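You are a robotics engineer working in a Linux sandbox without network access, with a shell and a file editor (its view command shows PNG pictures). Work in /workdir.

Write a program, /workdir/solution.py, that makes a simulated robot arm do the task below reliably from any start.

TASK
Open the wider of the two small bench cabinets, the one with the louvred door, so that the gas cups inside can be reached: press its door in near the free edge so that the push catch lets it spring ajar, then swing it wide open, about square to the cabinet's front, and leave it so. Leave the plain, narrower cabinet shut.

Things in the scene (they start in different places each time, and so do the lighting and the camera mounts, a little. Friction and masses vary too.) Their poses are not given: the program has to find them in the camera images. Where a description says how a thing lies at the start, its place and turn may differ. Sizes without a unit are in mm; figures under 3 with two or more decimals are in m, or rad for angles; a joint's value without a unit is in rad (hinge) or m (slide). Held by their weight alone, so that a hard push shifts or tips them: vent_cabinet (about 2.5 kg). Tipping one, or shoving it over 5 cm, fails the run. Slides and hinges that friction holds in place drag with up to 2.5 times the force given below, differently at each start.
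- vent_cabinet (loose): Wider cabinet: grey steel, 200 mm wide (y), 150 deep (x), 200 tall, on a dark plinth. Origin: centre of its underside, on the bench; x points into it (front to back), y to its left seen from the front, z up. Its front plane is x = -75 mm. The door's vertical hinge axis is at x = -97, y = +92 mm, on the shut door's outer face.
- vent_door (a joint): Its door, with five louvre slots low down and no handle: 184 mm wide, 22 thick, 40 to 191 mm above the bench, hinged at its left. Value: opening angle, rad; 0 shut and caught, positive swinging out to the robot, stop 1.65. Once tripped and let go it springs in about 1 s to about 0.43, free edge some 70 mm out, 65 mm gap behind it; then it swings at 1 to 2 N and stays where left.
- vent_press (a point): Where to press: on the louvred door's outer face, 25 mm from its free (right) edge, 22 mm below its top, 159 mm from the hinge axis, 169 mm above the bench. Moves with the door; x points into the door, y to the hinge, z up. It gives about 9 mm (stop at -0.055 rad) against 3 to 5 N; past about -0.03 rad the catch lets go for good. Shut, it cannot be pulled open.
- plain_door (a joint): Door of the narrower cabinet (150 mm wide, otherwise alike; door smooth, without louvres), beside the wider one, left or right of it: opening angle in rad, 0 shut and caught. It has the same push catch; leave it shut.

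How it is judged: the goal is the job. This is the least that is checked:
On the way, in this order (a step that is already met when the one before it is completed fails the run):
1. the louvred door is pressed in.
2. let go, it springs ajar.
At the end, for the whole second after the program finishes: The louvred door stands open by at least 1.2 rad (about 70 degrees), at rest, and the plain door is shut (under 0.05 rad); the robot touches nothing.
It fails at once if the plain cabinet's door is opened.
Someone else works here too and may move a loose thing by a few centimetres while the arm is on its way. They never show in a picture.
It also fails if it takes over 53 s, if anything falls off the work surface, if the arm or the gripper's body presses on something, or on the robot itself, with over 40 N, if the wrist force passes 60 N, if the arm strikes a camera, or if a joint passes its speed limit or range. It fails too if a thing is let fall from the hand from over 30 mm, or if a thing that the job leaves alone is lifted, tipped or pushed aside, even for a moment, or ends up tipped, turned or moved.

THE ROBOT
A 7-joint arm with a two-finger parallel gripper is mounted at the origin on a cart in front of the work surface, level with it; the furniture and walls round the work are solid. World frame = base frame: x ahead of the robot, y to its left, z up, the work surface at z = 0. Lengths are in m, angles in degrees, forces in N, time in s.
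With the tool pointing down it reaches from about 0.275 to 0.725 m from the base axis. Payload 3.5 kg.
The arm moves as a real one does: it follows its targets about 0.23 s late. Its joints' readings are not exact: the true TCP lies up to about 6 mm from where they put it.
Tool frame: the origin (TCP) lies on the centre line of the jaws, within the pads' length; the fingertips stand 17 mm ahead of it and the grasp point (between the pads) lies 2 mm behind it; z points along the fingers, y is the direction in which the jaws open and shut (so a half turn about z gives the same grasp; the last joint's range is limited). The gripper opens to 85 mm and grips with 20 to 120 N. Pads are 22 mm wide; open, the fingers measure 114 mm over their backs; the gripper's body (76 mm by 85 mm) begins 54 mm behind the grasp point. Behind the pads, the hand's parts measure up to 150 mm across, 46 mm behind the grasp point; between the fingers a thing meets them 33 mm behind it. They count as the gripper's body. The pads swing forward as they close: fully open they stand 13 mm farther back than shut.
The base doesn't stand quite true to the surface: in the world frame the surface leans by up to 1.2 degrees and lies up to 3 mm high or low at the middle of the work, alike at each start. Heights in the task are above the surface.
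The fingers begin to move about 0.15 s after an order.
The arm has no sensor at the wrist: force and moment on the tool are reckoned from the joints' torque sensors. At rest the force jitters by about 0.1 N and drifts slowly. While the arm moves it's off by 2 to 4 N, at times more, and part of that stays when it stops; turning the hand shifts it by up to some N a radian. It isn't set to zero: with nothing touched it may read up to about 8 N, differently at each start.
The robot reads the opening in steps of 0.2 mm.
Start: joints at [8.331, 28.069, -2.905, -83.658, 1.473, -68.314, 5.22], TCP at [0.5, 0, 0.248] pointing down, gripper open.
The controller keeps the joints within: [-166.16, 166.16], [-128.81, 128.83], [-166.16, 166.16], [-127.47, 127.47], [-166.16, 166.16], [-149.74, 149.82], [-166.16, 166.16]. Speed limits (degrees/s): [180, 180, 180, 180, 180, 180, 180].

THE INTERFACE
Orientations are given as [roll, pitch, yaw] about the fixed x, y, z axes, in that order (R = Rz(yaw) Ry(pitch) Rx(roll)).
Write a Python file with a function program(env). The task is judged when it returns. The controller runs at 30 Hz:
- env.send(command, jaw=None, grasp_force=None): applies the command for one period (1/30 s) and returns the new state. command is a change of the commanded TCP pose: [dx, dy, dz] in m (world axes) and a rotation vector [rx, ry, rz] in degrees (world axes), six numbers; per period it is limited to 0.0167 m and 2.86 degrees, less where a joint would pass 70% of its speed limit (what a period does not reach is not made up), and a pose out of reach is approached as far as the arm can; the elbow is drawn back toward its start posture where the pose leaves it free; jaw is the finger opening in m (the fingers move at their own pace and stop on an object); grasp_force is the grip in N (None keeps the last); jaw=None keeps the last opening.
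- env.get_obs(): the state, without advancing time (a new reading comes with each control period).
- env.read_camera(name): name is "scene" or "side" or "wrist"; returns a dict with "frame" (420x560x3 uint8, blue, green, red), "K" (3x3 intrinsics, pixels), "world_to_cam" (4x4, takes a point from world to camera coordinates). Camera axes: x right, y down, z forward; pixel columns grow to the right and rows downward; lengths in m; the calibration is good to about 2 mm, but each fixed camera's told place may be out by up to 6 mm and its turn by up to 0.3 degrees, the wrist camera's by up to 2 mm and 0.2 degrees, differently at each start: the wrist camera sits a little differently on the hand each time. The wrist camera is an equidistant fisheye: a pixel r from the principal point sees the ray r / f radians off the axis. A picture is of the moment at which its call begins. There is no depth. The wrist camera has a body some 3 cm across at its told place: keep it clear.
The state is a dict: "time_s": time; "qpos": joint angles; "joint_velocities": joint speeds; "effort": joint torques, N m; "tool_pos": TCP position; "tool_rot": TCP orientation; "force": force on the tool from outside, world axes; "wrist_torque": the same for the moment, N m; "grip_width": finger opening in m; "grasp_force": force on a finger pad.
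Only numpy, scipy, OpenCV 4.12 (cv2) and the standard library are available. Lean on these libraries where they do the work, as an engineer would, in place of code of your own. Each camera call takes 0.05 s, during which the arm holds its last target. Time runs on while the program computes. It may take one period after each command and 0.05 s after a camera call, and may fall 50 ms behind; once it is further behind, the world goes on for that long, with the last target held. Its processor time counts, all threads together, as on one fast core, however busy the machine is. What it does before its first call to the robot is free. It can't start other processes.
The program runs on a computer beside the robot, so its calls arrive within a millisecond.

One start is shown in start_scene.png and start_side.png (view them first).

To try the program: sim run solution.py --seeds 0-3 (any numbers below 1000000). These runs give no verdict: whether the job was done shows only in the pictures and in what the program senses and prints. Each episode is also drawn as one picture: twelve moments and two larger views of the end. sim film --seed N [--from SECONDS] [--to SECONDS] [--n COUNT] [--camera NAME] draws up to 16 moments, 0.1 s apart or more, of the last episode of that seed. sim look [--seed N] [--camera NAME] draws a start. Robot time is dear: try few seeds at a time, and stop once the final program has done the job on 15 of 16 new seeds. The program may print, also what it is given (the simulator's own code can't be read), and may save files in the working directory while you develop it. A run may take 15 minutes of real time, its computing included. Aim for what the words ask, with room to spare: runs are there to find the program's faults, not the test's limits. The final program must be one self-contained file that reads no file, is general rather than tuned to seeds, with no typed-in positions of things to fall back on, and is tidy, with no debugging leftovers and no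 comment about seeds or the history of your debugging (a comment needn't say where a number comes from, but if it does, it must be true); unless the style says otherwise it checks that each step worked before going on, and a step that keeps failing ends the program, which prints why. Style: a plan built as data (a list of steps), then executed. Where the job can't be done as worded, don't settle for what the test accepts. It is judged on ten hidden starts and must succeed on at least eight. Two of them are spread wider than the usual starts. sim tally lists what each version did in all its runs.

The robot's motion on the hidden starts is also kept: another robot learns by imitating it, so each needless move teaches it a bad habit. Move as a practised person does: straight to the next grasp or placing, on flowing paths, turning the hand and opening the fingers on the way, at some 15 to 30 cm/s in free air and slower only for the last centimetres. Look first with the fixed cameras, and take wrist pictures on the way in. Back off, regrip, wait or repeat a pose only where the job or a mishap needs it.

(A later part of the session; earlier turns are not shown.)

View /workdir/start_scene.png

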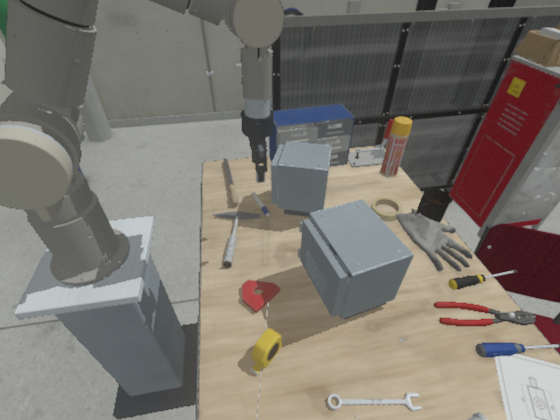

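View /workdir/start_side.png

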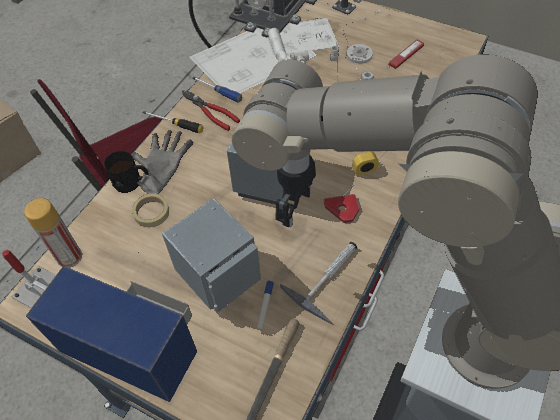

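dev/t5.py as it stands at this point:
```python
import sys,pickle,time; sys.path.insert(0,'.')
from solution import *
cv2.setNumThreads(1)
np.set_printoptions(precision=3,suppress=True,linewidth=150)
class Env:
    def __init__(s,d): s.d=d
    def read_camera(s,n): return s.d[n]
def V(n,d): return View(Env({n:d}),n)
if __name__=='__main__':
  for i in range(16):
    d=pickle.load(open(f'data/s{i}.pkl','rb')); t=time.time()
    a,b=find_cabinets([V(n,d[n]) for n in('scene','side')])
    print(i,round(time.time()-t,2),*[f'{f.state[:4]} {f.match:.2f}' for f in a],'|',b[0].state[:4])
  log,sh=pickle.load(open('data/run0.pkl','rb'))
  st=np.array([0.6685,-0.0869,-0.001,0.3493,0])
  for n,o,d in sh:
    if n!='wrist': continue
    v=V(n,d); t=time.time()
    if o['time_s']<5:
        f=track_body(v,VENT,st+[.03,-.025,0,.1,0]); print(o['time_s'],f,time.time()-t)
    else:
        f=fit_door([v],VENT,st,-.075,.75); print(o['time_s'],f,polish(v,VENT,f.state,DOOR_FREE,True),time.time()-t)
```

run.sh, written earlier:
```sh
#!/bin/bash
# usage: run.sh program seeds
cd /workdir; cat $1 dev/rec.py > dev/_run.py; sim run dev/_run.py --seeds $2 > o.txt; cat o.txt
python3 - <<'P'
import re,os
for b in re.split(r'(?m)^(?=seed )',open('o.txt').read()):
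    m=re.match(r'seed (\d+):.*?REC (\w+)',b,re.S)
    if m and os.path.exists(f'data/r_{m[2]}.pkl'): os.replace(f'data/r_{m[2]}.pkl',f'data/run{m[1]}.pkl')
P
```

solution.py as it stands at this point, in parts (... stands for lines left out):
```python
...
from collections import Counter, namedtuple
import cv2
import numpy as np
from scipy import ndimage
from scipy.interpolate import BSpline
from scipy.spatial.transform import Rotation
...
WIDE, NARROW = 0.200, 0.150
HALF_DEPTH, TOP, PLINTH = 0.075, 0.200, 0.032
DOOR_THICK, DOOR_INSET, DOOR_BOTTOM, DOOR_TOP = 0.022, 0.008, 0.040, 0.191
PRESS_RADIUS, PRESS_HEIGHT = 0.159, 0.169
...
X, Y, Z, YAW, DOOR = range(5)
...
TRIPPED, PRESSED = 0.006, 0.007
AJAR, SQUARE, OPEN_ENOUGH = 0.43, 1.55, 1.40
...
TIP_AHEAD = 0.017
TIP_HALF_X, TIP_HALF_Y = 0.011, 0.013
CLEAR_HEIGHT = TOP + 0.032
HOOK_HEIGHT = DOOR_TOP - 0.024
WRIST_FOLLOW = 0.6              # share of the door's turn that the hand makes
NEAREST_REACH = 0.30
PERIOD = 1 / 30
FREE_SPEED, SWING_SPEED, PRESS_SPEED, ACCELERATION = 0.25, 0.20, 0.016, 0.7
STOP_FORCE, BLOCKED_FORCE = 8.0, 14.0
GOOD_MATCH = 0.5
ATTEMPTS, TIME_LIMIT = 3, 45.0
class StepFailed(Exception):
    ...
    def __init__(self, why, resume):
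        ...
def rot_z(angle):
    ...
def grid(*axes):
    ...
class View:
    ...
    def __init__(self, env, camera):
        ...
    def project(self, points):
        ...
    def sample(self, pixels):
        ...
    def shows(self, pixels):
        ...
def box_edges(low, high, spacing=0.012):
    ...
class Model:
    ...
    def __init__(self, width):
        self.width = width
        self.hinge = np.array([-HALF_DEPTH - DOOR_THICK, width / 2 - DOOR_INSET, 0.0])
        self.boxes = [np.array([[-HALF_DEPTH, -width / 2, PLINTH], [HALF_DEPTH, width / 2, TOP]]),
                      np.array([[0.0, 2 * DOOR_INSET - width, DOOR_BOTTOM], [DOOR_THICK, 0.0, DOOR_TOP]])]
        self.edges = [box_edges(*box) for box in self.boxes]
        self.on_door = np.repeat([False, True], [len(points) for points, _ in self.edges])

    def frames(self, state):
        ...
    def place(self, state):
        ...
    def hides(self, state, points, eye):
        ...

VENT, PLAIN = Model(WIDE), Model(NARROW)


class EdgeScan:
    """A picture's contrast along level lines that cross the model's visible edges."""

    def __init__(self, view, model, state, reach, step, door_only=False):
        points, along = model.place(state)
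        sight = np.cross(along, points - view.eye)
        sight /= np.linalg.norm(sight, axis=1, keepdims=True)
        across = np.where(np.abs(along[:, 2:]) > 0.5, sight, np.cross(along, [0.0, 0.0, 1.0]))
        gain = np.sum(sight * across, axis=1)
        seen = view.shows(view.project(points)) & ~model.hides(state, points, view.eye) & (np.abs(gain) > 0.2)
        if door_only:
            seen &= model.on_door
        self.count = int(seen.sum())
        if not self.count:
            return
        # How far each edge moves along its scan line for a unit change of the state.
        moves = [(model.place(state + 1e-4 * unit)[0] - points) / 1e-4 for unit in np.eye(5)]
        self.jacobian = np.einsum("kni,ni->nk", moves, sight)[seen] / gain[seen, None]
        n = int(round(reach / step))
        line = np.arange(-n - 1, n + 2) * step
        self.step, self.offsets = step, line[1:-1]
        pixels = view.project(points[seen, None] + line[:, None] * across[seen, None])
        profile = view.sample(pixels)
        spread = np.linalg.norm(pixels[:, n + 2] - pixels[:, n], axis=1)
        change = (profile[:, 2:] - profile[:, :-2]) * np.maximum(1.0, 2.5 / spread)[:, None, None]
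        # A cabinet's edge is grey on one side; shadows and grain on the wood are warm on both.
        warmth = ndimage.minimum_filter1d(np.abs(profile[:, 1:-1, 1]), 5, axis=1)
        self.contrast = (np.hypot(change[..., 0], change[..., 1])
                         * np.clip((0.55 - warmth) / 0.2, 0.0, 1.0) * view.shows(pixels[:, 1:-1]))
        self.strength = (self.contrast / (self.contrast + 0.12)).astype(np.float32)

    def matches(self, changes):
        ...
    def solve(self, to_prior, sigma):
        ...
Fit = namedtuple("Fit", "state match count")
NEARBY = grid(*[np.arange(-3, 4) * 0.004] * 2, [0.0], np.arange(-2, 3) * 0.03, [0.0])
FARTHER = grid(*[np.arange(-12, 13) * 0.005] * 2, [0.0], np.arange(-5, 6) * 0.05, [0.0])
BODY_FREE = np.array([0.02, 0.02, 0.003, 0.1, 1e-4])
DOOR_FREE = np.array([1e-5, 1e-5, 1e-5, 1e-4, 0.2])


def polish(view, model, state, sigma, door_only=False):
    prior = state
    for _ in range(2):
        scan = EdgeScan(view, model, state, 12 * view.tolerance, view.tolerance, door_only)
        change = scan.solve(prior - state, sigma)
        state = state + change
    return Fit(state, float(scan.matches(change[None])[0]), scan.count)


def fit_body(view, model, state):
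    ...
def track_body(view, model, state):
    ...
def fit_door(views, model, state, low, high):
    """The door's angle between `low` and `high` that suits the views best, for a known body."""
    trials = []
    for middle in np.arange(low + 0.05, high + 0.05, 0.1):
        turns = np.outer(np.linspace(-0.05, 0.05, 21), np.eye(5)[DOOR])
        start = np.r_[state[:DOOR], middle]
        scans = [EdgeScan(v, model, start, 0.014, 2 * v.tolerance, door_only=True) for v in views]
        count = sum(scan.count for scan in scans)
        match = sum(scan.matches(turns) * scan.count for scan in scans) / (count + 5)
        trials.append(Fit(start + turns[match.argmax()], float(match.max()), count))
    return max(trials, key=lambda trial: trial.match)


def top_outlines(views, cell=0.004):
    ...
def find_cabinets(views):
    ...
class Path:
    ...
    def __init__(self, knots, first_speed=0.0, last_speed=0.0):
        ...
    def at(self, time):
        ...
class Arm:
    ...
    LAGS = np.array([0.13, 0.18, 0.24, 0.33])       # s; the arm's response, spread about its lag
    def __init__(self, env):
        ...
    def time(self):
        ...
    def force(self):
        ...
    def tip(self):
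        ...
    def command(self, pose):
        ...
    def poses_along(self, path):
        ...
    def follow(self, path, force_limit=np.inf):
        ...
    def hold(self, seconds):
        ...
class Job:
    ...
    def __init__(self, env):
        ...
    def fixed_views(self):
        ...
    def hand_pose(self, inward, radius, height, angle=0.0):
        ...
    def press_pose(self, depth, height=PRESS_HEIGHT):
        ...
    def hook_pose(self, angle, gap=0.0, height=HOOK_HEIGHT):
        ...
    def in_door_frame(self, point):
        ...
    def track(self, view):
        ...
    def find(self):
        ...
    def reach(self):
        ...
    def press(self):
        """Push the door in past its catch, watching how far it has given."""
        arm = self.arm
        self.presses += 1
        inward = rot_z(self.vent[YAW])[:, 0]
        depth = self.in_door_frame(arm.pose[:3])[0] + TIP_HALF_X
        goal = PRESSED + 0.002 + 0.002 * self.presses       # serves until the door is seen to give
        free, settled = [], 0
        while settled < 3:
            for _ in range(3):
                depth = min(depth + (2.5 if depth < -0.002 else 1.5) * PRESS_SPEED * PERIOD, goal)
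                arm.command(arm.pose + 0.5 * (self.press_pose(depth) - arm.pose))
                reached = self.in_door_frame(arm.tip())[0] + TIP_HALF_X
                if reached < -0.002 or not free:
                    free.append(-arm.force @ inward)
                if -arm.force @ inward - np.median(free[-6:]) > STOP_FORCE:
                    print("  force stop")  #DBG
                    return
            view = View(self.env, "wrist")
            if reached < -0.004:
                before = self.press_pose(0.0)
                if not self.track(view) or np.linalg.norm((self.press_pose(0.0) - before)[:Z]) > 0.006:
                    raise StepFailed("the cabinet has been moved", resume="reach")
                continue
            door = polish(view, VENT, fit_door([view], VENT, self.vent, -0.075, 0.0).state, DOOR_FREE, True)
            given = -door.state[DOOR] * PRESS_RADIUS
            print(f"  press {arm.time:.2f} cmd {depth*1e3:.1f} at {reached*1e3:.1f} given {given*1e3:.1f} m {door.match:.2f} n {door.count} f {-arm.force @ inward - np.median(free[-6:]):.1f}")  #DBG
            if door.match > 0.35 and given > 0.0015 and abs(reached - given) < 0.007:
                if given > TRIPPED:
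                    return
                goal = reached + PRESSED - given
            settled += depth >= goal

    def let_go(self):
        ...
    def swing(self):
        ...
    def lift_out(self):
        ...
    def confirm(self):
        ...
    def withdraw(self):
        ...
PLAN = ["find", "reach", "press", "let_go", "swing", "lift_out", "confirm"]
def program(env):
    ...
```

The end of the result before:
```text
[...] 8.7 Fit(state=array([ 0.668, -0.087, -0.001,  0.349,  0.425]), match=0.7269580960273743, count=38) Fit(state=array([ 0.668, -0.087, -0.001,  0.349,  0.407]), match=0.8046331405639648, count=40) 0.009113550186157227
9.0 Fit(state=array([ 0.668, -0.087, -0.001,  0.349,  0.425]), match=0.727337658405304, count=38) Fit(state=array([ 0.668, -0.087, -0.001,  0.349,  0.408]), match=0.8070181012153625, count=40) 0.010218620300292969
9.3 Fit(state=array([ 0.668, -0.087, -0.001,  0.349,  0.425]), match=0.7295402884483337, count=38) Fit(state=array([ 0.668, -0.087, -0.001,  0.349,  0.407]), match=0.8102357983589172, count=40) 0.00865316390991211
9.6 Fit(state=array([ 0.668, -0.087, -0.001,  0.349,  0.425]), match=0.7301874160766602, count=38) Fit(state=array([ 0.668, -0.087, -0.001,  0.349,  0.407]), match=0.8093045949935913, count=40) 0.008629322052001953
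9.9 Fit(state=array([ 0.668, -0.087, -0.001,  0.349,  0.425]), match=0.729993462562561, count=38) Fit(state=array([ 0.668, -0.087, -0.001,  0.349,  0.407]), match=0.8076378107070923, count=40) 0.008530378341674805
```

```bash
cd /workdir; dev/run.sh solution.py 1-3
```

```text
seed 1: ran (7.75 s, 0.35 s of it while the program computed)
  peaks (forces smoothed over 0.04 s; joint_speed as a share of its limit): {'wrist_N': 4.3, 'joint_speed': 0.5}
  printed:
    0.00 find
      found Fit(state=array([ 0.665 ,  0.0588, -0.0008, -0.4626, -0.    ]), match=0.8088453412055969, count=192) Fit(state=array([ 0.7791, -0.2074, -0.0003,  0.1781,  0.    ]), match=0.7825654149055481, count=169)
    0.45 reach
      track 0.48 [ 0.6698  0.0596 -0.0007 -0.4729 -0.    ] 0.74 55
      track 0.77 [ 0.6699  0.0597 -0.0005 -0.4722 -0.    ] 0.77 51
      track 1.05 [ 0.6705  0.0603 -0.0001 -0.4628  0.    ] 0.77 69
      track 1.33 [ 0.6698  0.0639  0.0002 -0.4426  0.    ] 0.74 59
    1.48 press
      track 1.58 [ 0.6709  0.0612  0.0005 -0.4625  0.    ] 0.82 47
      track 1.73 [ 0.6709  0.061   0.0007 -0.4637  0.    ] 0.82 48
      press 1.88 cmd 2.2 at -2.8 given -0.0 m 0.82 n 24 f 0.4
      press 2.03 cmd 4.6 at 1.2 given 0.3 m 0.87 n 12 f -0.0
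      press 2.18 cmd 7.0 at 3.5 given 2.0 m 0.87 n 12 f 3.7
      press 2.33 cmd 8.6 at 5.8 given 4.3 m 0.86 n 12 f 3.7
      press 2.48 cmd 8.5 at 8.2 given 6.7 m 0.87 n 11 f 3.9
    2.53 let_go
      ajar 3.37 Fit(state=array([ 0.6709,  0.061 ,  0.0007, -0.4637,  0.26  ]), match=0.7630109786987305, count=61)
      ajar 3.52 Fit(state=array([ 0.6709,  0.061 ,  0.0007, -0.4637,  0.31  ]), match=0.7607388496398926, count=59)
      ajar 3.67 Fit(state=array([ 0.6709,  0.061 ,  0.0007, -0.4637,  0.355 ]), match=0.7537410259246826, count=43)
    3.72 swing
    5.42 lift_out
    6.35 confirm
      end Fit(state=array([ 0.6695,  0.0579, -0.0007, -0.4478,  1.55  ]), match=0.7874334454536438, count=196) Fit(state=array([ 0.6695,  0.0579, -0.0007, -0.4478,  1.575 ]), match=0.7331478595733643, count=68)
      end Fit(state=array([ 0.6658,  0.0581,  0.0004, -0.4725,  1.55  ]), match=0.5644339919090271, count=215) Fit(state=array([ 0.6658,  0.0581,  0.0004, -0.4725,  1.57  ]), match=0.48426657915115356, count=90)
    REC b076be0f
seed 2: ran (8.05 s, 0.3 s of it while the program computed)
  peaks (forces smoothed over 0.04 s; joint_speed as a share of its limit): {'wrist_N': 4.32, 'joint_speed': 0.32}
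  printed:
    0.00 find
      found Fit(state=array([ 0.6933, -0.1124, -0.0006, -0.0874,  0.    ]), match=0.7726148366928101, count=190) Fit(state=array([ 0.7335,  0.1755, -0.0004, -0.2053, -0.    ]), match=0.8216050863265991, count=170)
    0.40 reach
      track 0.43 [ 0.6976 -0.1191 -0.0012 -0.0763 -0.    ] 0.72 86
      track 0.72 [ 0.6979 -0.1198 -0.0017 -0.0758 -0.    ] 0.72 94
      track 1.00 [ 0.6977 -0.124  -0.0025 -0.0928  0.    ] 0.7 104
      track 1.28 [ 0.6983 -0.1188 -0.0027 -0.0933  0.    ] 0.71 107
      track 1.57 [ 0.6979 -0.1191 -0.0022 -0.0929  0.    ] 0.74 101
    1.78 press
      track 1.88 [ 0.6977 -0.1203 -0.0021 -0.0929  0.    ] 0.83 50
      track 2.03 [ 0.6977 -0.1203 -0.0017 -0.0939  0.    ] 0.83 46
      press 2.18 cmd 2.0 at -1.9 given -0.5 m 0.83 n 25 f 0.5
      press 2.33 cmd 4.4 at 1.6 given 0.3 m 0.83 n 25 f 1.5
      press 2.48 cmd 6.8 at 3.8 given 0.5 m 0.82 n 17 f 2.1
      press 2.63 cmd 9.2 at 5.5 given 2.1 m 0.87 n 12 f 3.0
      press 2.78 cmd 10.4 at 8.2 given 4.8 m 0.82 n 12 f 2.4
      press 2.93 cmd 10.3 at 10.7 given 7.4 m 0.87 n 11 f 3.0
    2.98 let_go
      ajar 3.82 Fit(state=array([ 0.6977, -0.1203, -0.0017, -0.0939,  0.28  ]), match=0.7334933280944824, count=52)
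      ajar 3.97 Fit(state=array([ 0.6977, -0.1203, -0.0017, -0.0939,  0.355 ]), match=0.7596484422683716, count=42)
    4.02 swing
    5.72 lift_out
    6.65 confirm
      end Fit(state=array([ 0.694 , -0.1108, -0.0023, -0.0854,  1.55  ]), match=0.8021049499511719, count=204) Fit(state=array([ 0.694 , -0.1108, -0.0023, -0.0854,  1.535 ]), match=0.759879469871521, count=75)
      end Fit(state=array([ 0.7033, -0.1062, -0.0024, -0.0879,  1.55  ]), match=0.7812991738319397, count=211) Fit(state=array([ 0.7033, -0.1062, -0.0024, -0.0879,  1.53  ]), match=0.7435447573661804, count=90)
    REC b9bb550b
seed 3: ran (7.74 s, 0.53 s of it while the program computed)
  peaks (forces smoothed over 0.04 s; joint_speed as a share of its limit): {'wrist_N': 3.97, 'joint_speed': 0.33}
  printed:
    0.00 find
      found Fit(state=array([ 0.6858,  0.1459, -0.0005,  0.2473, -0.    ]), match=0.7476527690887451, count=191) Fit(state=array([ 0.5504, -0.1645, -0.0007, -0.2006, -0.    ]), match=0.7471267580986023, count=118)
    0.62 reach
      track 0.66 [ 0.6908  0.1441 -0.0006  0.2336 -0.    ] 0.67 77
      track 0.94 [ 0.6905  0.1431 -0.0009  0.2319 -0.    ] 0.66 91
      track 1.23 [ 0.6905  0.146  -0.0009  0.2315 -0.    ] 0.73 102
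      track 1.51 [ 0.6866  0.1468 -0.0009  0.2476 -0.    ] 0.74 91
    1.62 press
      track 1.73 [ 0.6873  0.148  -0.0008  0.2255  0.    ] 0.74 48
      press 1.88 cmd 0.5 at -2.2 given 0.2 m 0.77 n 26 f -1.2
      press 2.02 cmd 2.9 at 1.9 given 0.6 m 0.77 n 25 f 0.1
      press 2.17 cmd 5.3 at 3.7 given 1.7 m 0.77 n 12 f 2.8
      press 2.33 cmd 7.7 at 5.7 given 3.7 m 0.77 n 12 f 3.2
      press 2.48 cmd 9.0 at 7.6 given 5.6 m 0.80 n 11 f 2.9
      press 2.62 cmd 8.9 at 9.7 given 7.7 m 0.80 n 11 f 3.0
    2.67 let_go
      ajar 3.51 Fit(state=array([ 0.6873,  0.148 , -0.0008,  0.2255,  0.27  ]), match=0.7202646732330322, count=55)
      ajar 3.66 Fit(state=array([ 0.6873,  0.148 , -0.0008,  0.2255,  0.35  ]), match=0.7081603407859802, count=42)
    3.71 swing
    5.41 lift_out
    6.34 confirm
      end Fit(state=array([ 0.6814,  0.1435, -0.0017,  0.2375,  1.55  ]), match=0.7522294521331787, count=219) Fit(state=array([ 0.6814,  0.1435, -0.0017,  0.2375,  1.565 ]), match=0.7569848895072937, count=90)
      end Fit(state=array([ 0.6863,  0.1466, -0.001 ,  0.2359,  1.55  ]), match=0.749239981174469, count=214) Fit(state=array([ 0.6863,  0.1466, -0.001 ,  0.2359,  1.565 ]), match=0.6947154998779297, count=90)
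    REC dc6412e8
seed 1 drawn, picture: /workdir/pics/film_20_1.png
seed 2 drawn, picture: /workdir/pics/film_20_2.png
seed 3 drawn, picture: /workdir/pics/film_20_3.png
3 run
```

View /workdir/pics/film_20_3.png

```bash
cd /workdir; sim film --seed 1 --from 2.2 --to 6.4 --n 16 --camera side; python3 - <<'E'
import pickle,numpy as np
np.set_printoptions(precision=1,suppress=True,linewidth=160)
log,sh=pickle.load(open('data/run2.pkl','rb'))
for i in range(1,len(log),2):
    c,o=log[i]; p=log[i-1][1]
    print(f"{o['time_s']:.2f}",c[:3]*1e3,c[3:],o['tool_pos']*1e3,'v %.0f'%(np.linalg.norm(o['tool_pos']-p['tool_pos'])/(o['time_s']-p['time_s'])*1e3),o['tool_rot'][1:],o['force']-log[0][1]['force'],round(o['grip_width'],3))
E
```

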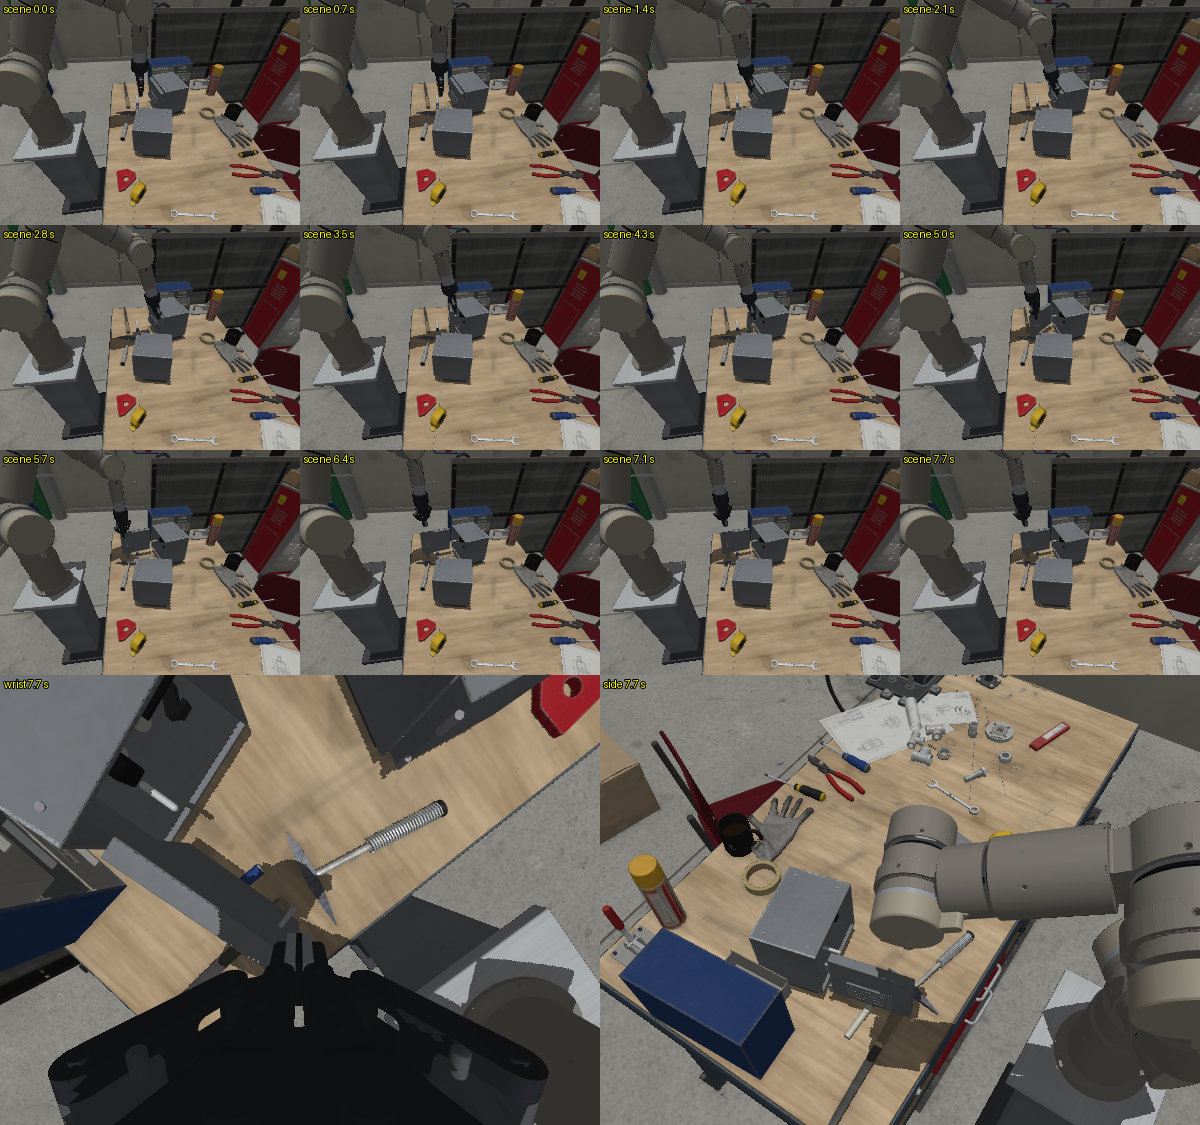

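```text
picture: /workdir/pics/part_0_1.png
0.52 [ 1.3 -3.2  0.2] [ 0.  -0.2  0.1] [497.1   0.8 246.1] v 0 [0.4 0.1] [-0.  0.  0.] 0.085
0.58 [ 1.7 -5.7  0.7] [ 0.  -0.4 -0.1] [497.1   0.8 246.2] v 2 [0.4 0.1] [ 0.   0.  -0.2] 0.082
0.65 [ 1.7 -6.   0.8] [-0.  -0.5 -0.1] [498.1   0.  246.4] v 31 [0.2 0.3] [ 0.1  2.  -0.5] 0.073
0.72 [ 1.8 -7.4  1. ] [-0.  -0.6 -0.2] [500.8  -5.  247.3] v 107 [-0.3  0.3] [ 0.3  1.9 -0. ] 0.064
0.83 [  2.7 -11.8   1.2] [-0.  -0.9 -0.3] [506.4 -23.1 250.4] v 184 [-1.6 -0.1] [-1.2 -0.8  0.2] 0.046
0.90 [  2.5 -10.8   0.6] [-0.  -0.9 -0.3] [509.4 -33.2 252.1] v 151 [-2.4 -0.3] [-1.7  1.1 -0.5] 0.036
0.97 [ 1.9 -8.5 -0. ] [-0.  -0.7 -0.2] [514. -45. 254.] v 215 [-3.6 -0.5] [-0.5  1.9  0.7] 0.026
1.08 [  2.3 -12.   -1.3] [-0.  -0.9 -0.5] [521.7 -75.7 257. ] v 279 [-6.  -1.4] [-0.7 -1.   1.6] 0.007
1.15 [  2.4 -10.8  -3.7] [-0.1 -0.8 -0.4] [524.4 -92.1 257.5] v 233 [-7.1 -2. ] [-1.1 -1.6  0.8] 0.0
1.22 [ 1.5 -6.3 -5. ] [-0.  -0.5 -0.3] [ 528.1 -105.4  257.5] v 211 [-8.3 -2.3] [-0.4  2.7  1.2] 0.0
1.28 [ 1.2 -4.4 -6.2] [-0.  -0.3 -0.2] [ 532.8 -122.3  256.5] v 278 [-9.9 -2.9] [-0.2  0.4  1.5] 0.0
1.40 [ 2.1 -2.2 -8.7] [-0.  -0.3 -0.1] [ 537.9 -150.7  245.6] v 246 [-11.9  -4.1] [ 0.3 -0.4  0.8] 0.0
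1.47 [ 3.  -0.8 -6.6] [-0.  -0.3 -0.1] [ 539.6 -161.2  237.5] v 186 [-12.5  -4.5] [-0.4 -1.2  0.7] 0.0
1.53 [ 2.8 -0.2 -3.8] [-0.  -0.2 -0. ] [ 543.2 -169.   228.3] v 196 [-13.4  -4.8] [-0.  -0.6  2.2] 0.0
1.65 [ 3.9 -0.1 -2.8] [-0.  -0.3 -0. ] [ 548.8 -178.3  207.6] v 198 [-14.2  -5.3] [-1.4 -1.7  0.9] 0.0
1.72 [ 3.2  0.3 -0.8] [-0.  -0.2 -0. ] [ 552.4 -180.   197.9] v 144 [-14.5  -5.4] [-1.9 -0.1 -0.6] 0.0
1.78 [ 1.   0.4 -0.2] [-0.  -0.1 -0. ] [ 556.9 -181.2  191.7] v 110 [-14.8  -5.4] [-1.8 -0.4 -0.2] 0.0
1.85 [ 1.1  0.4 -0.1] [-0.  -0.1 -0. ] [ 561.  -181.2  186.4] v 100 [-15.1  -5.4] [-1.5 -1.3 -0.8] 0.0
1.97 [ 1.3 -0.4  0.2] [-0.  -0.1 -0. ] [ 568.6 -179.6  181.1] v 76 [-15.6  -5.4] [-0.6  0.4  0.9] 0.0
2.03 [1.1 0.  0.2] [-0.  -0.1 -0. ] [ 571.8 -179.6  180.1] v 45 [-15.8  -5.5] [-0.3 -0.4  0.4] 0.0
2.15 [0.8 0.1 0.3] [-0.  -0.1 -0. ] [ 576.1 -178.7  179.5] v 35 [-16.1  -5.5] [-1.5 -1.1  0.5] 0.0
2.27 [0.8 0.1 0.3] [-0.  -0.1 -0. ] [ 579.2 -178.2  179.5] v 25 [-16.3  -5.5] [-2.2 -0.6  1.1] 0.0
2.33 [0.7 0.  0.2] [-0.  -0.1 -0. ] [ 580.6 -178.   179.7] v 21 [-16.4  -5.5] [-2.3 -0.4  1.6] 0.0
2.45 [ 0.7 -0.   0.2] [-0.  -0.1 -0. ] [ 582.3 -177.8  180. ] v 8 [-16.4  -5.5] [-3.4 -0.9  0.6] 0.0
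2.57 [ 0.7 -0.   0.2] [-0.  -0.1 -0. ] [ 583.6 -177.9  180.1] v 10 [-16.5  -5.5] [-4.5 -1.5 -1.8] 0.0
2.63 [ 0.8 -0.   0.2] [-0.  -0.1 -0. ] [ 584.5 -177.8  180.2] v 14 [-16.5  -5.5] [-4.  -2.7 -2.3] -0.0
2.75 [ 0.6 -0.   0.2] [-0. -0. -0.] [ 586.5 -177.5  180.9] v 21 [-16.7  -5.4] [-3.4 -2.1 -1.5] -0.0
2.87 [ 0.1 -0.   0.1] [-0. -0. -0.] [ 588.7 -177.2  181.5] v 19 [-16.9  -5.4] [-4.  -2.  -2.3] -0.0
2.93 [-0.  -0.   0.1] [-0. -0. -0.] [ 589.6 -177.1  181.9] v 14 [-16.9  -5.4] [-3.9 -1.8 -3.1] -0.0
3.05 [-1.1  0.1  0.3] [ 0.   0.1 -0. ] [ 590.6 -176.9  182.3] v 7 [-17.   -5.4] [-3.9 -2.2 -2.9] -0.0
3.12 [-2.6  0.2  1. ] [ 0.   0.2 -0. ] [ 590.7 -176.9  182.3] v 1 [-17.   -5.4] [-3.5 -1.7 -2.7] -0.0
3.18 [-3.7  0.3  2.3] [ 0.   0.2 -0. ] [ 590.7 -177.   182.3] v 1 [-17.   -5.4] [-3.1 -1.2 -2.8] -0.0
3.25 [-4.1  0.3  4.5] [ 0.   0.3 -0.2] [ 590.1 -176.7  183.2] v 27 [-17.   -5.4] [ 0.6 -1.6 -0.8] -0.0
3.32 [-3.2 -0.   6.9] [ 0.   0.2 -0.7] [ 586.  -175.8  185.5] v 86 [-16.7  -5.4] [ 1.6 -0.8  0.3] -0.0
3.38 [-0.4 -0.7  7.9] [-0.  -0.  -1.9] [ 578.6 -176.2  189.8] v 142 [-16.2  -5.7] [ 2.  -0.7 -1.3] 0.0
3.45 [ 1.4 -0.8  3.3] [-0.  -0.1 -1.8] [ 571.2 -177.1  198. ] v 175 [-15.7  -6.5] [-0.7 -0.1 -1.8] 0.0
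3.52 [ 1.3 -0.5  1.3] [-0.  -0.1 -1.4] [ 565.8 -177.6  209.1] v 184 [-15.5  -8.2] [-0.9 -2.  -0.1] 0.0
3.58 [ 1.  -0.4  0.5] [-0.  -0.1 -0.9] [ 564.4 -178.5  220.2] v 163 [-15.6 -10.5] [-0.2 -1.   2.4] 0.0
3.65 [ 0.5 -0.2  0.1] [-0.  -0.  -0.5] [ 565.2 -179.5  228.6] v 114 [-15.7 -13. ] [-0.8 -0.7  0.7] 0.0
3.72 [ 0.1 -0.   0.1] [-0.  -0.  -0.1] [ 566.1 -180.   233.6] v 67 [-15.8 -15.3] [-1.5 -1.1 -1. ] 0.0
3.78 [ 0.1 -0.  -0.1] [-0. -0. -0.] [ 567.3 -180.3  237.4] v 55 [-16.  -17.1] [-1.1 -0.2  1.4] 0.0
3.90 [ 0.1 -0.  -0.2] [-0. -0. -0.] [ 568.2 -180.7  239.5] v 14 [-16. -19.] [-1.2 -0.4  1. ] 0.0
3.97 [ 0.1 -0.  -0.2] [-0. -0. -0.] [ 568.5 -180.9  239.7] v 5 [-16.  -19.5] [-1.2 -0.5  1. ] 0.0
4.08 [ 0.1 -0.  -1.4] [0. 0. 0.] [ 568.8 -181.3  238.9] v 9 [-16. -20.] [-0.4 -0.8  1.4] 0.0
4.15 [ 0.1  0.  -2.8] [0. 0. 0.] [ 568.6 -181.6  238.3] v 11 [-15.9 -20.1] [-0.6 -1.2  1.6] 0.0
4.22 [ 0.1  0.  -4.3] [ 0.  0. -0.] [ 569.  -182.   237.6] v 17 [-15.9 -20.2] [-1.4 -0.5  2.2] 0.0
4.28 [-0.1  0.1 -6. ] [ 0.  0. -0.] [ 570.5 -182.5  236.2] v 36 [-16.1 -20.2] [ 0.3 -0.8  3.4] 0.0
4.35 [-0.5  0.3 -6.7] [ 0.  0. -0.] [ 571.  -182.4  231.5] v 87 [-16.2 -20.2] [ 1.  -0.7  3.2] 0.0
4.42 [-1.2  0.7 -5. ] [ 0.   0.1 -0. ] [ 570.8 -181.9  223.2] v 135 [-16.1 -20.1] [ 1.  -0.1  3.5] 0.0
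4.48 [-2.6  1.5 -2.4] [ 0.1  0.2 -0.1] [ 570.  -181.6  212.6] v 165 [-16.  -20.1] [ 0.7 -0.4  1.5] 0.0
4.55 [-2.9  1.5 -0.4] [ 0.1  0.2 -0.3] [ 568.3 -181.1  201.6] v 167 [-15.8 -20.2] [-0.1 -0.8  2.8] 0.0
4.62 [-3.   1.5 -0.1] [ 0.1  0.2 -0.5] [ 565.2 -179.7  192. ] v 146 [-15.4 -20.3] [ 0.6 -1.4  0.7] 0.0
4.68 [-3.5  1.6 -0. ] [ 0.1  0.2 -0.8] [ 561.5 -176.3  185.6] v 113 [-15.1 -20.5] [ 0.1 -3.3  4.1] -0.0
4.75 [-4.2  1.9  0. ] [ 0.1  0.3 -1. ] [ 557.3 -173.7  182.9] v 87 [-14.8 -21. ] [ 1.3 -1.6  1.9] -0.0
4.82 [-4.9  2.6  0.1] [ 0.1  0.3 -1.2] [ 551.5 -171.3  180.7] v 108 [-14.4 -22. ] [ 2.3 -1.5  1.6] -0.0
4.88 [-5.3  3.4  0.2] [ 0.2  0.3 -1.4] [ 545.1 -168.3  180. ] v 103 [-14.  -23.4] [ 2.5 -2.8  2.4] -0.0
4.95 [-5.4  4.1  0.2] [ 0.2  0.3 -1.4] [ 538.  -164.6  179.8] v 130 [-13.6 -25.1] [ 1.2 -3.   1.6] -0.0
5.02 [-5.1  4.5  0.2] [ 0.2  0.3 -1.4] [ 529.1 -159.4  179.6] v 160 [-13.  -27.2] [ 1.4 -0.6  0.1] -0.0
5.08 [-4.8  4.9  0.2] [ 0.2  0.3 -1.4] [ 519.5 -153.   179.6] v 178 [-12.3 -29.6] [ 2.  -2.1 -0.6] 0.0
5.15 [-4.4  5.3  0.1] [ 0.2  0.2 -1.4] [ 509.5 -145.5  179.7] v 189 [-11.6 -32.2] [ 1.  -2.9  0.3] 0.0
5.22 [-3.9  5.6  0.1] [ 0.2  0.2 -1.4] [ 499.7 -137.2  180.1] v 194 [-10.9 -34.9] [-0.3 -3.4  0.4] 0.0
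5.28 [-3.4  5.9  0.1] [ 0.2  0.2 -1.4] [ 490.4 -128.   180.4] v 198 [-10.2 -37.6] [ 0.1 -2.2 -0.3] 0.0
5.35 [-2.9  6.2  0.1] [ 0.2  0.2 -1.4] [ 481.6 -118.   180.8] v 200 [ -9.6 -40.4] [-1.3 -2.6  0.9] 0.0
5.42 [-2.4  6.4  0.1] [ 0.2  0.1 -1.4] [ 473.6 -107.3  181.1] v 201 [ -9.  -43.3] [-0.4 -1.9  1.1] 0.0
5.48 [-1.6  5.3  0. ] [ 0.1  0.1 -1.1] [466.4 -95.9 181.4] v 202 [ -8.4 -46.1] [-0.5 -3.1  0.1] 0.0
5.55 [-1.   3.8  0. ] [ 0.1  0.  -0.8] [460.2 -84.1 181.7] v 200 [ -7.9 -48.9] [-0.5 -3.4  0.5] 0.0
5.62 [-0.4  1.7  0. ] [ 0.   0.  -0.3] [455.1 -72.4 181.8] v 186 [ -7.5 -51.5] [-0.5 -2.9  0.3] 0.0
5.68 [-0.3  1.3  0. ] [ 0.   0.  -0.3] [451.2 -62.  181.9] v 159 [ -7.2 -53.7] [-0.8 -3.1  0.5] 0.0
5.75 [ 0.  -0.4  0. ] [-0.  0. -0.] [448.4 -53.8 182. ] v 119 [ -7.  -55.3] [-1.4 -2.8  0.3] 0.0
5.82 [-0.  -1.7  0.9] [-0. -0. -0.] [446.4 -48.1 182. ] v 82 [ -6.8 -56.6] [-1.6 -2.5  1.3] 0.0
5.88 [ 0.  -1.9  3. ] [0. 0. 0.] [445.2 -44.5 182. ] v 48 [ -6.7 -57.3] [-1.4 -2.1  0.8] 0.0
5.95 [ 0.1 -1.6  4.9] [-0. -0. -0.] [443.8 -43.8 182.5] v 26 [ -6.6 -58. ] [-1.5 -0.5 -0.1] 0.0
6.02 [ 0.2 -1.2  6.6] [-0. -0. -0.] [441.9 -45.8 184.7] v 59 [ -6.5 -58.3] [-1.4 -0.3 -0.6] 0.0
6.08 [ 0.4 -0.9  8.3] [-0. -0. -0.] [440.1 -48.3 189.2] v 91 [ -6.4 -58.5] [-1.8  0.4 -1.8] 0.0
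6.15 [ 0.4 -0.5  7.4] [ 0.  0. -0.] [440.6 -50.7 197.6] v 145 [ -6.4 -58.7] [-1.1 -0.8 -1.4] 0.0
6.22 [ 0.3 -0.4  5.8] [ 0.  0. -0.] [441.5 -53.  209.1] v 184 [ -6.4 -58.7] [-0.7 -1.7 -0.7] 0.0
6.28 [ 0.2 -0.2  4.3] [-0. -0. -0.] [442.5 -54.9 222.3] v 204 [ -6.4 -58.8] [-1.3 -2.6 -1.6] 0.0
6.35 [ 0.1 -0.2  2.7] [ 0.  0. -0.] [443.6 -56.4 235.4] v 196 [ -6.5 -58.8] [-1.7 -2.6 -0.8] 0.0
6.42 [ 0.1 -0.1  0.9] [-0. -0. -0.] [444.4 -57.4 247.2] v 170 [ -6.5 -58.8] [-1.9 -0.3 -0.3] 0.0
6.48 [ 0.1 -0.1  0.2] [-0. -0. -0.] [444.9 -58.2 256.7] v 134 [ -6.5 -58.8] [-3.4 -1.5 -0.8] 0.0
6.55 [ 0.1 -0.   0.1] [-0. -0. -0.] [445.2 -58.9 263.5] v 92 [ -6.5 -58.8] [-2.5 -2.   0. ] 0.0
6.62 [ 0. -0. -0.] [-0. -0. -0.] [445.4 -59.2 267.5] v 50 [ -6.5 -58.8] [-2.8 -1.2 -0.6] 0.0
```

View /workdir/pics/part_0_1.png

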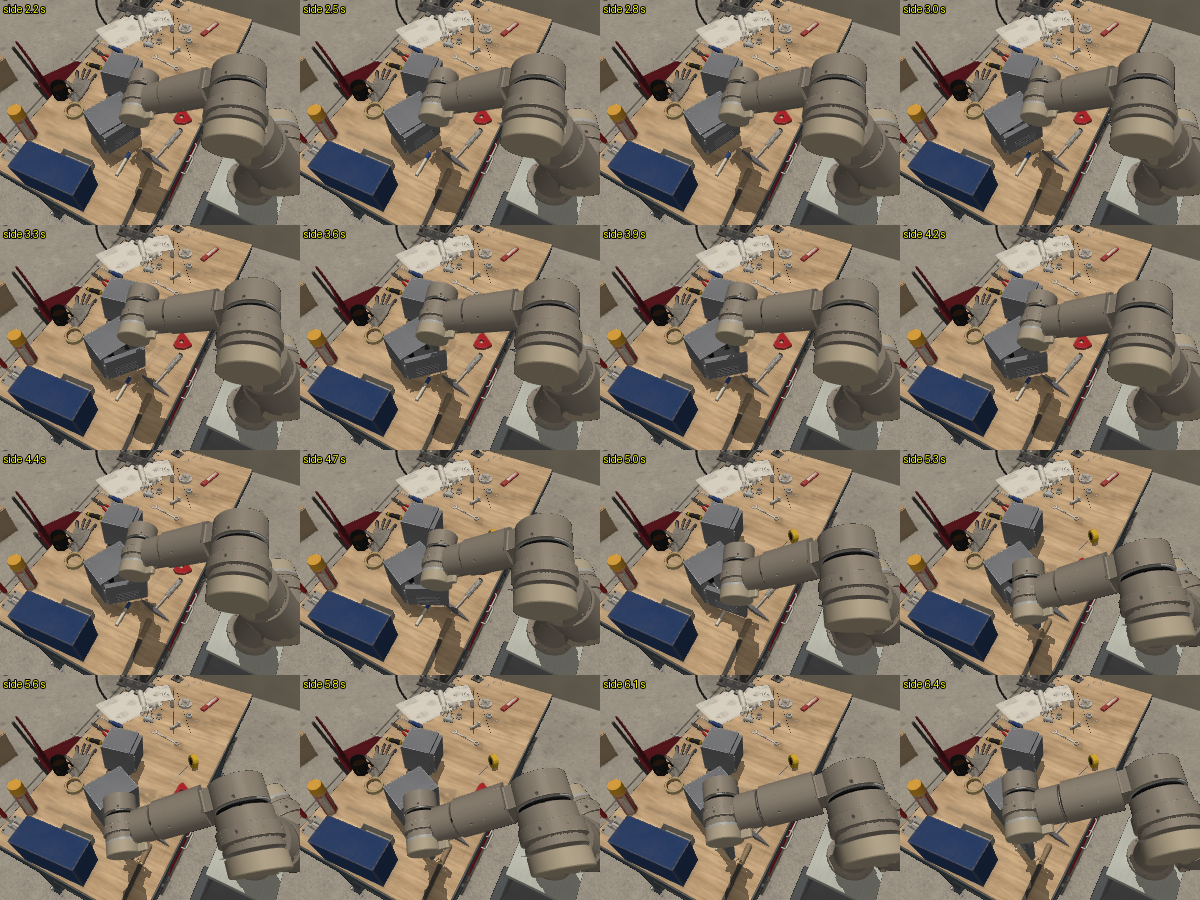

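```bash
cd /workdir; cat > dev/t6.py <<'E'
from t5 import *
import glob,solution as S
def tb(view, model, state, K, G, step, rounds=1):
    near = fit_body(view, model, state)
    scan = EdgeScan(view, model, state, 0.09, step)
    m=scan.matches(G); fits=[]
    for _ in range(K):
        c=G[m.argmax()]; fits.append(fit_body(view,model,state+c))
        m[np.linalg.norm((G-c)*[1,1,0,.12,0],axis=1)<.02]=0
    fits=[f for f in fits if f.count>.6*near.count] or [near]
    far=max(fits,key=lambda f:f.match)
    return far if far.match > max(near.match + 0.05, GOOD_MATCH) else near
cases=[]
for s,st,tm in((0,[0.6685,-0.0869,-0.001,0.3493,0],4.3),(1,[0.6709,0.061,0.0007,-0.4637,0],1.8),(2,[0.6977,-0.1203,-0.0017,-0.0939,0],2.1),(3,[0.6873,0.148,-0.0008,0.2255,0],1.8)):
    log,sh=pickle.load(open(f'data/run{s}.pkl','rb'))
    cases+=[(s,o['time_s'],V(n,d),np.array(st)) for n,o,d in sh if n=='wrist' and o['time_s']<tm]
print(len(cases))
G2=grid(*[np.arange(-14, 15) * 0.004] * 2, [0.0], np.arange(-6, 7) * 0.04, [0.0])
for K,G,step in((1,FARTHER,.003),(4,FARTHER,.003),(4,G2,.002),(8,FARTHER,.003)):
    rng=np.random.default_rng(0); ok=bad=rej=0;t=time.time();B=[]
    for s,tt,v,st in cases:
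        for k in range(10):
            a=rng.uniform(0,6.28); d=rng.uniform(.015,.05); p=st+[d*np.cos(a),d*np.sin(a),0,rng.uniform(-.15,.15),0]
            f=tb(v,VENT,p,K,G,step); e=np.abs(f.state-st)
            if f.match<GOOD_MATCH or f.count<30: rej+=1
            elif e[:2].max()<.008 and e[3]<.05: ok+=1
            else: bad+=1;B.append((s,round(tt,1),round(f.match,2),(f.state-st)[[0,1,3]]))
    print(K,step,ok,rej,bad,(time.time()-t)/len(cases)/10)
    if K==8:
        for b in B: print(b)
# lag
from scipy.optimize import least_squares
L=[]
for s in(1,2,3):
    log,sh=pickle.load(open(f'data/run{s}.pkl','rb'))
    t=np.array([o['time_s'] for c,o in log]); P=np.array([o['tool_pos'] for c,o in log]); C=P[0]+np.cumsum([c[:3] for c,o in log],0); L.append((t,P,C))
def res(x):
    return np.concatenate([(np.mean([np.stack([np.interp(t-l,t-1/30,C[:,k]) for k in range(3)],1) for l in x[:4]],0)+x[4:]-P)[t>1].ravel()*1e3 for t,P,C in L])
x0=[.13,.18,.24,.33,.003,0,.002]; print(np.std(res(np.array(x0))))
r=least_squares(res,x0); print(r.x*1e3,np.std(r.fun),np.abs(r.fun).max())
E
OMP_NUM_THREADS=1 python3 dev/t6.py
```

```text
28
1 0.003 226 41 13 0.020287919044494628
4 0.003 256 18 6 0.037112376519611905
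4 0.002 250 16 14 0.041195092882428855
8 0.003 262 14 4 0.05774963753564018
(1, 1.6, 0.59, array([ 0.011,  0.022, -0.001]))
(1, 1.6, 0.58, array([0.011, 0.022, 0.001]))
(1, 1.7, 0.55, array([-0.009, -0.019, -0.001]))
(3, 1.7, 0.56, array([ 0.008, -0.038,  0.002]))
2.9337684146413694
[173.419 206.179 233.333 412.673   3.094  -0.782   2.526] 0.9482857277859706 3.861834602154862
```

```bash
cd /workdir; python3 - <<'E'
s=open('solution.py').read()
s=s.replace("reach, step, door_only=False):","reach, step, part=True):")
s=s.replace("""        seen = view.shows(view.project(points)) & ~model.hides(state, points, view.eye) & (np.abs(gain) > 0.2)
        if door_only:
            seen &= model.on_door
""","""        seen = part & view.shows(view.project(points)) & ~model.hides(state, points, view.eye) & (np.abs(gain) > 0.2)
""")
s=s.replace("""[len(points) for points, _ in self.edges])
""","""[len(points) for points, _ in self.edges])
        self.on_top = np.concatenate([points[:, 2] >= DOOR_TOP for points, _ in self.edges])
""")
s=s.replace("sigma, door_only=False)","sigma, part=True)").replace("view.tolerance, door_only)","view.tolerance, part)").replace("door_only=True","model.on_door").replace("DOOR_FREE, True)","DOOR_FREE, VENT.on_door)")
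open('solution.py','w').write(s)
s=open('dev/t6.py').read()
s=s.replace("0.09, step)","0.09, step, model.on_top)").replace("(4,G2,.002),(8,FARTHER,.003)","(3,FARTHER,.003),(4,G2,.002)").replace("if K==8","if K==3").split('# lag')[0]
open('dev/t6.py','w').write(s)
E
OMP_NUM_THREADS=1 python3 dev/t6.py
```

```text
28
1 0.003 226 47 7 0.01323598963873727
4 0.003 235 37 8 0.02512784344809396
3 0.003 233 41 6 0.01938332063811166
(1, 1.3, 0.55, array([0.008, 0.02 , 0.034]))
(1, 1.7, 0.51, array([ 0.019, -0.011, -0.021]))
(2, 0.4, 0.52, array([-0.002, -0.005,  0.052]))
(2, 0.4, 0.51, array([ 0.031, -0.05 ,  0.   ]))
(2, 0.4, 0.56, array([ 0.02 ,  0.002, -0.045]))
(3, 0.9, 0.53, array([0.037, 0.021, 0.004]))
4 0.002 239 31 10 0.030752724409103392
```

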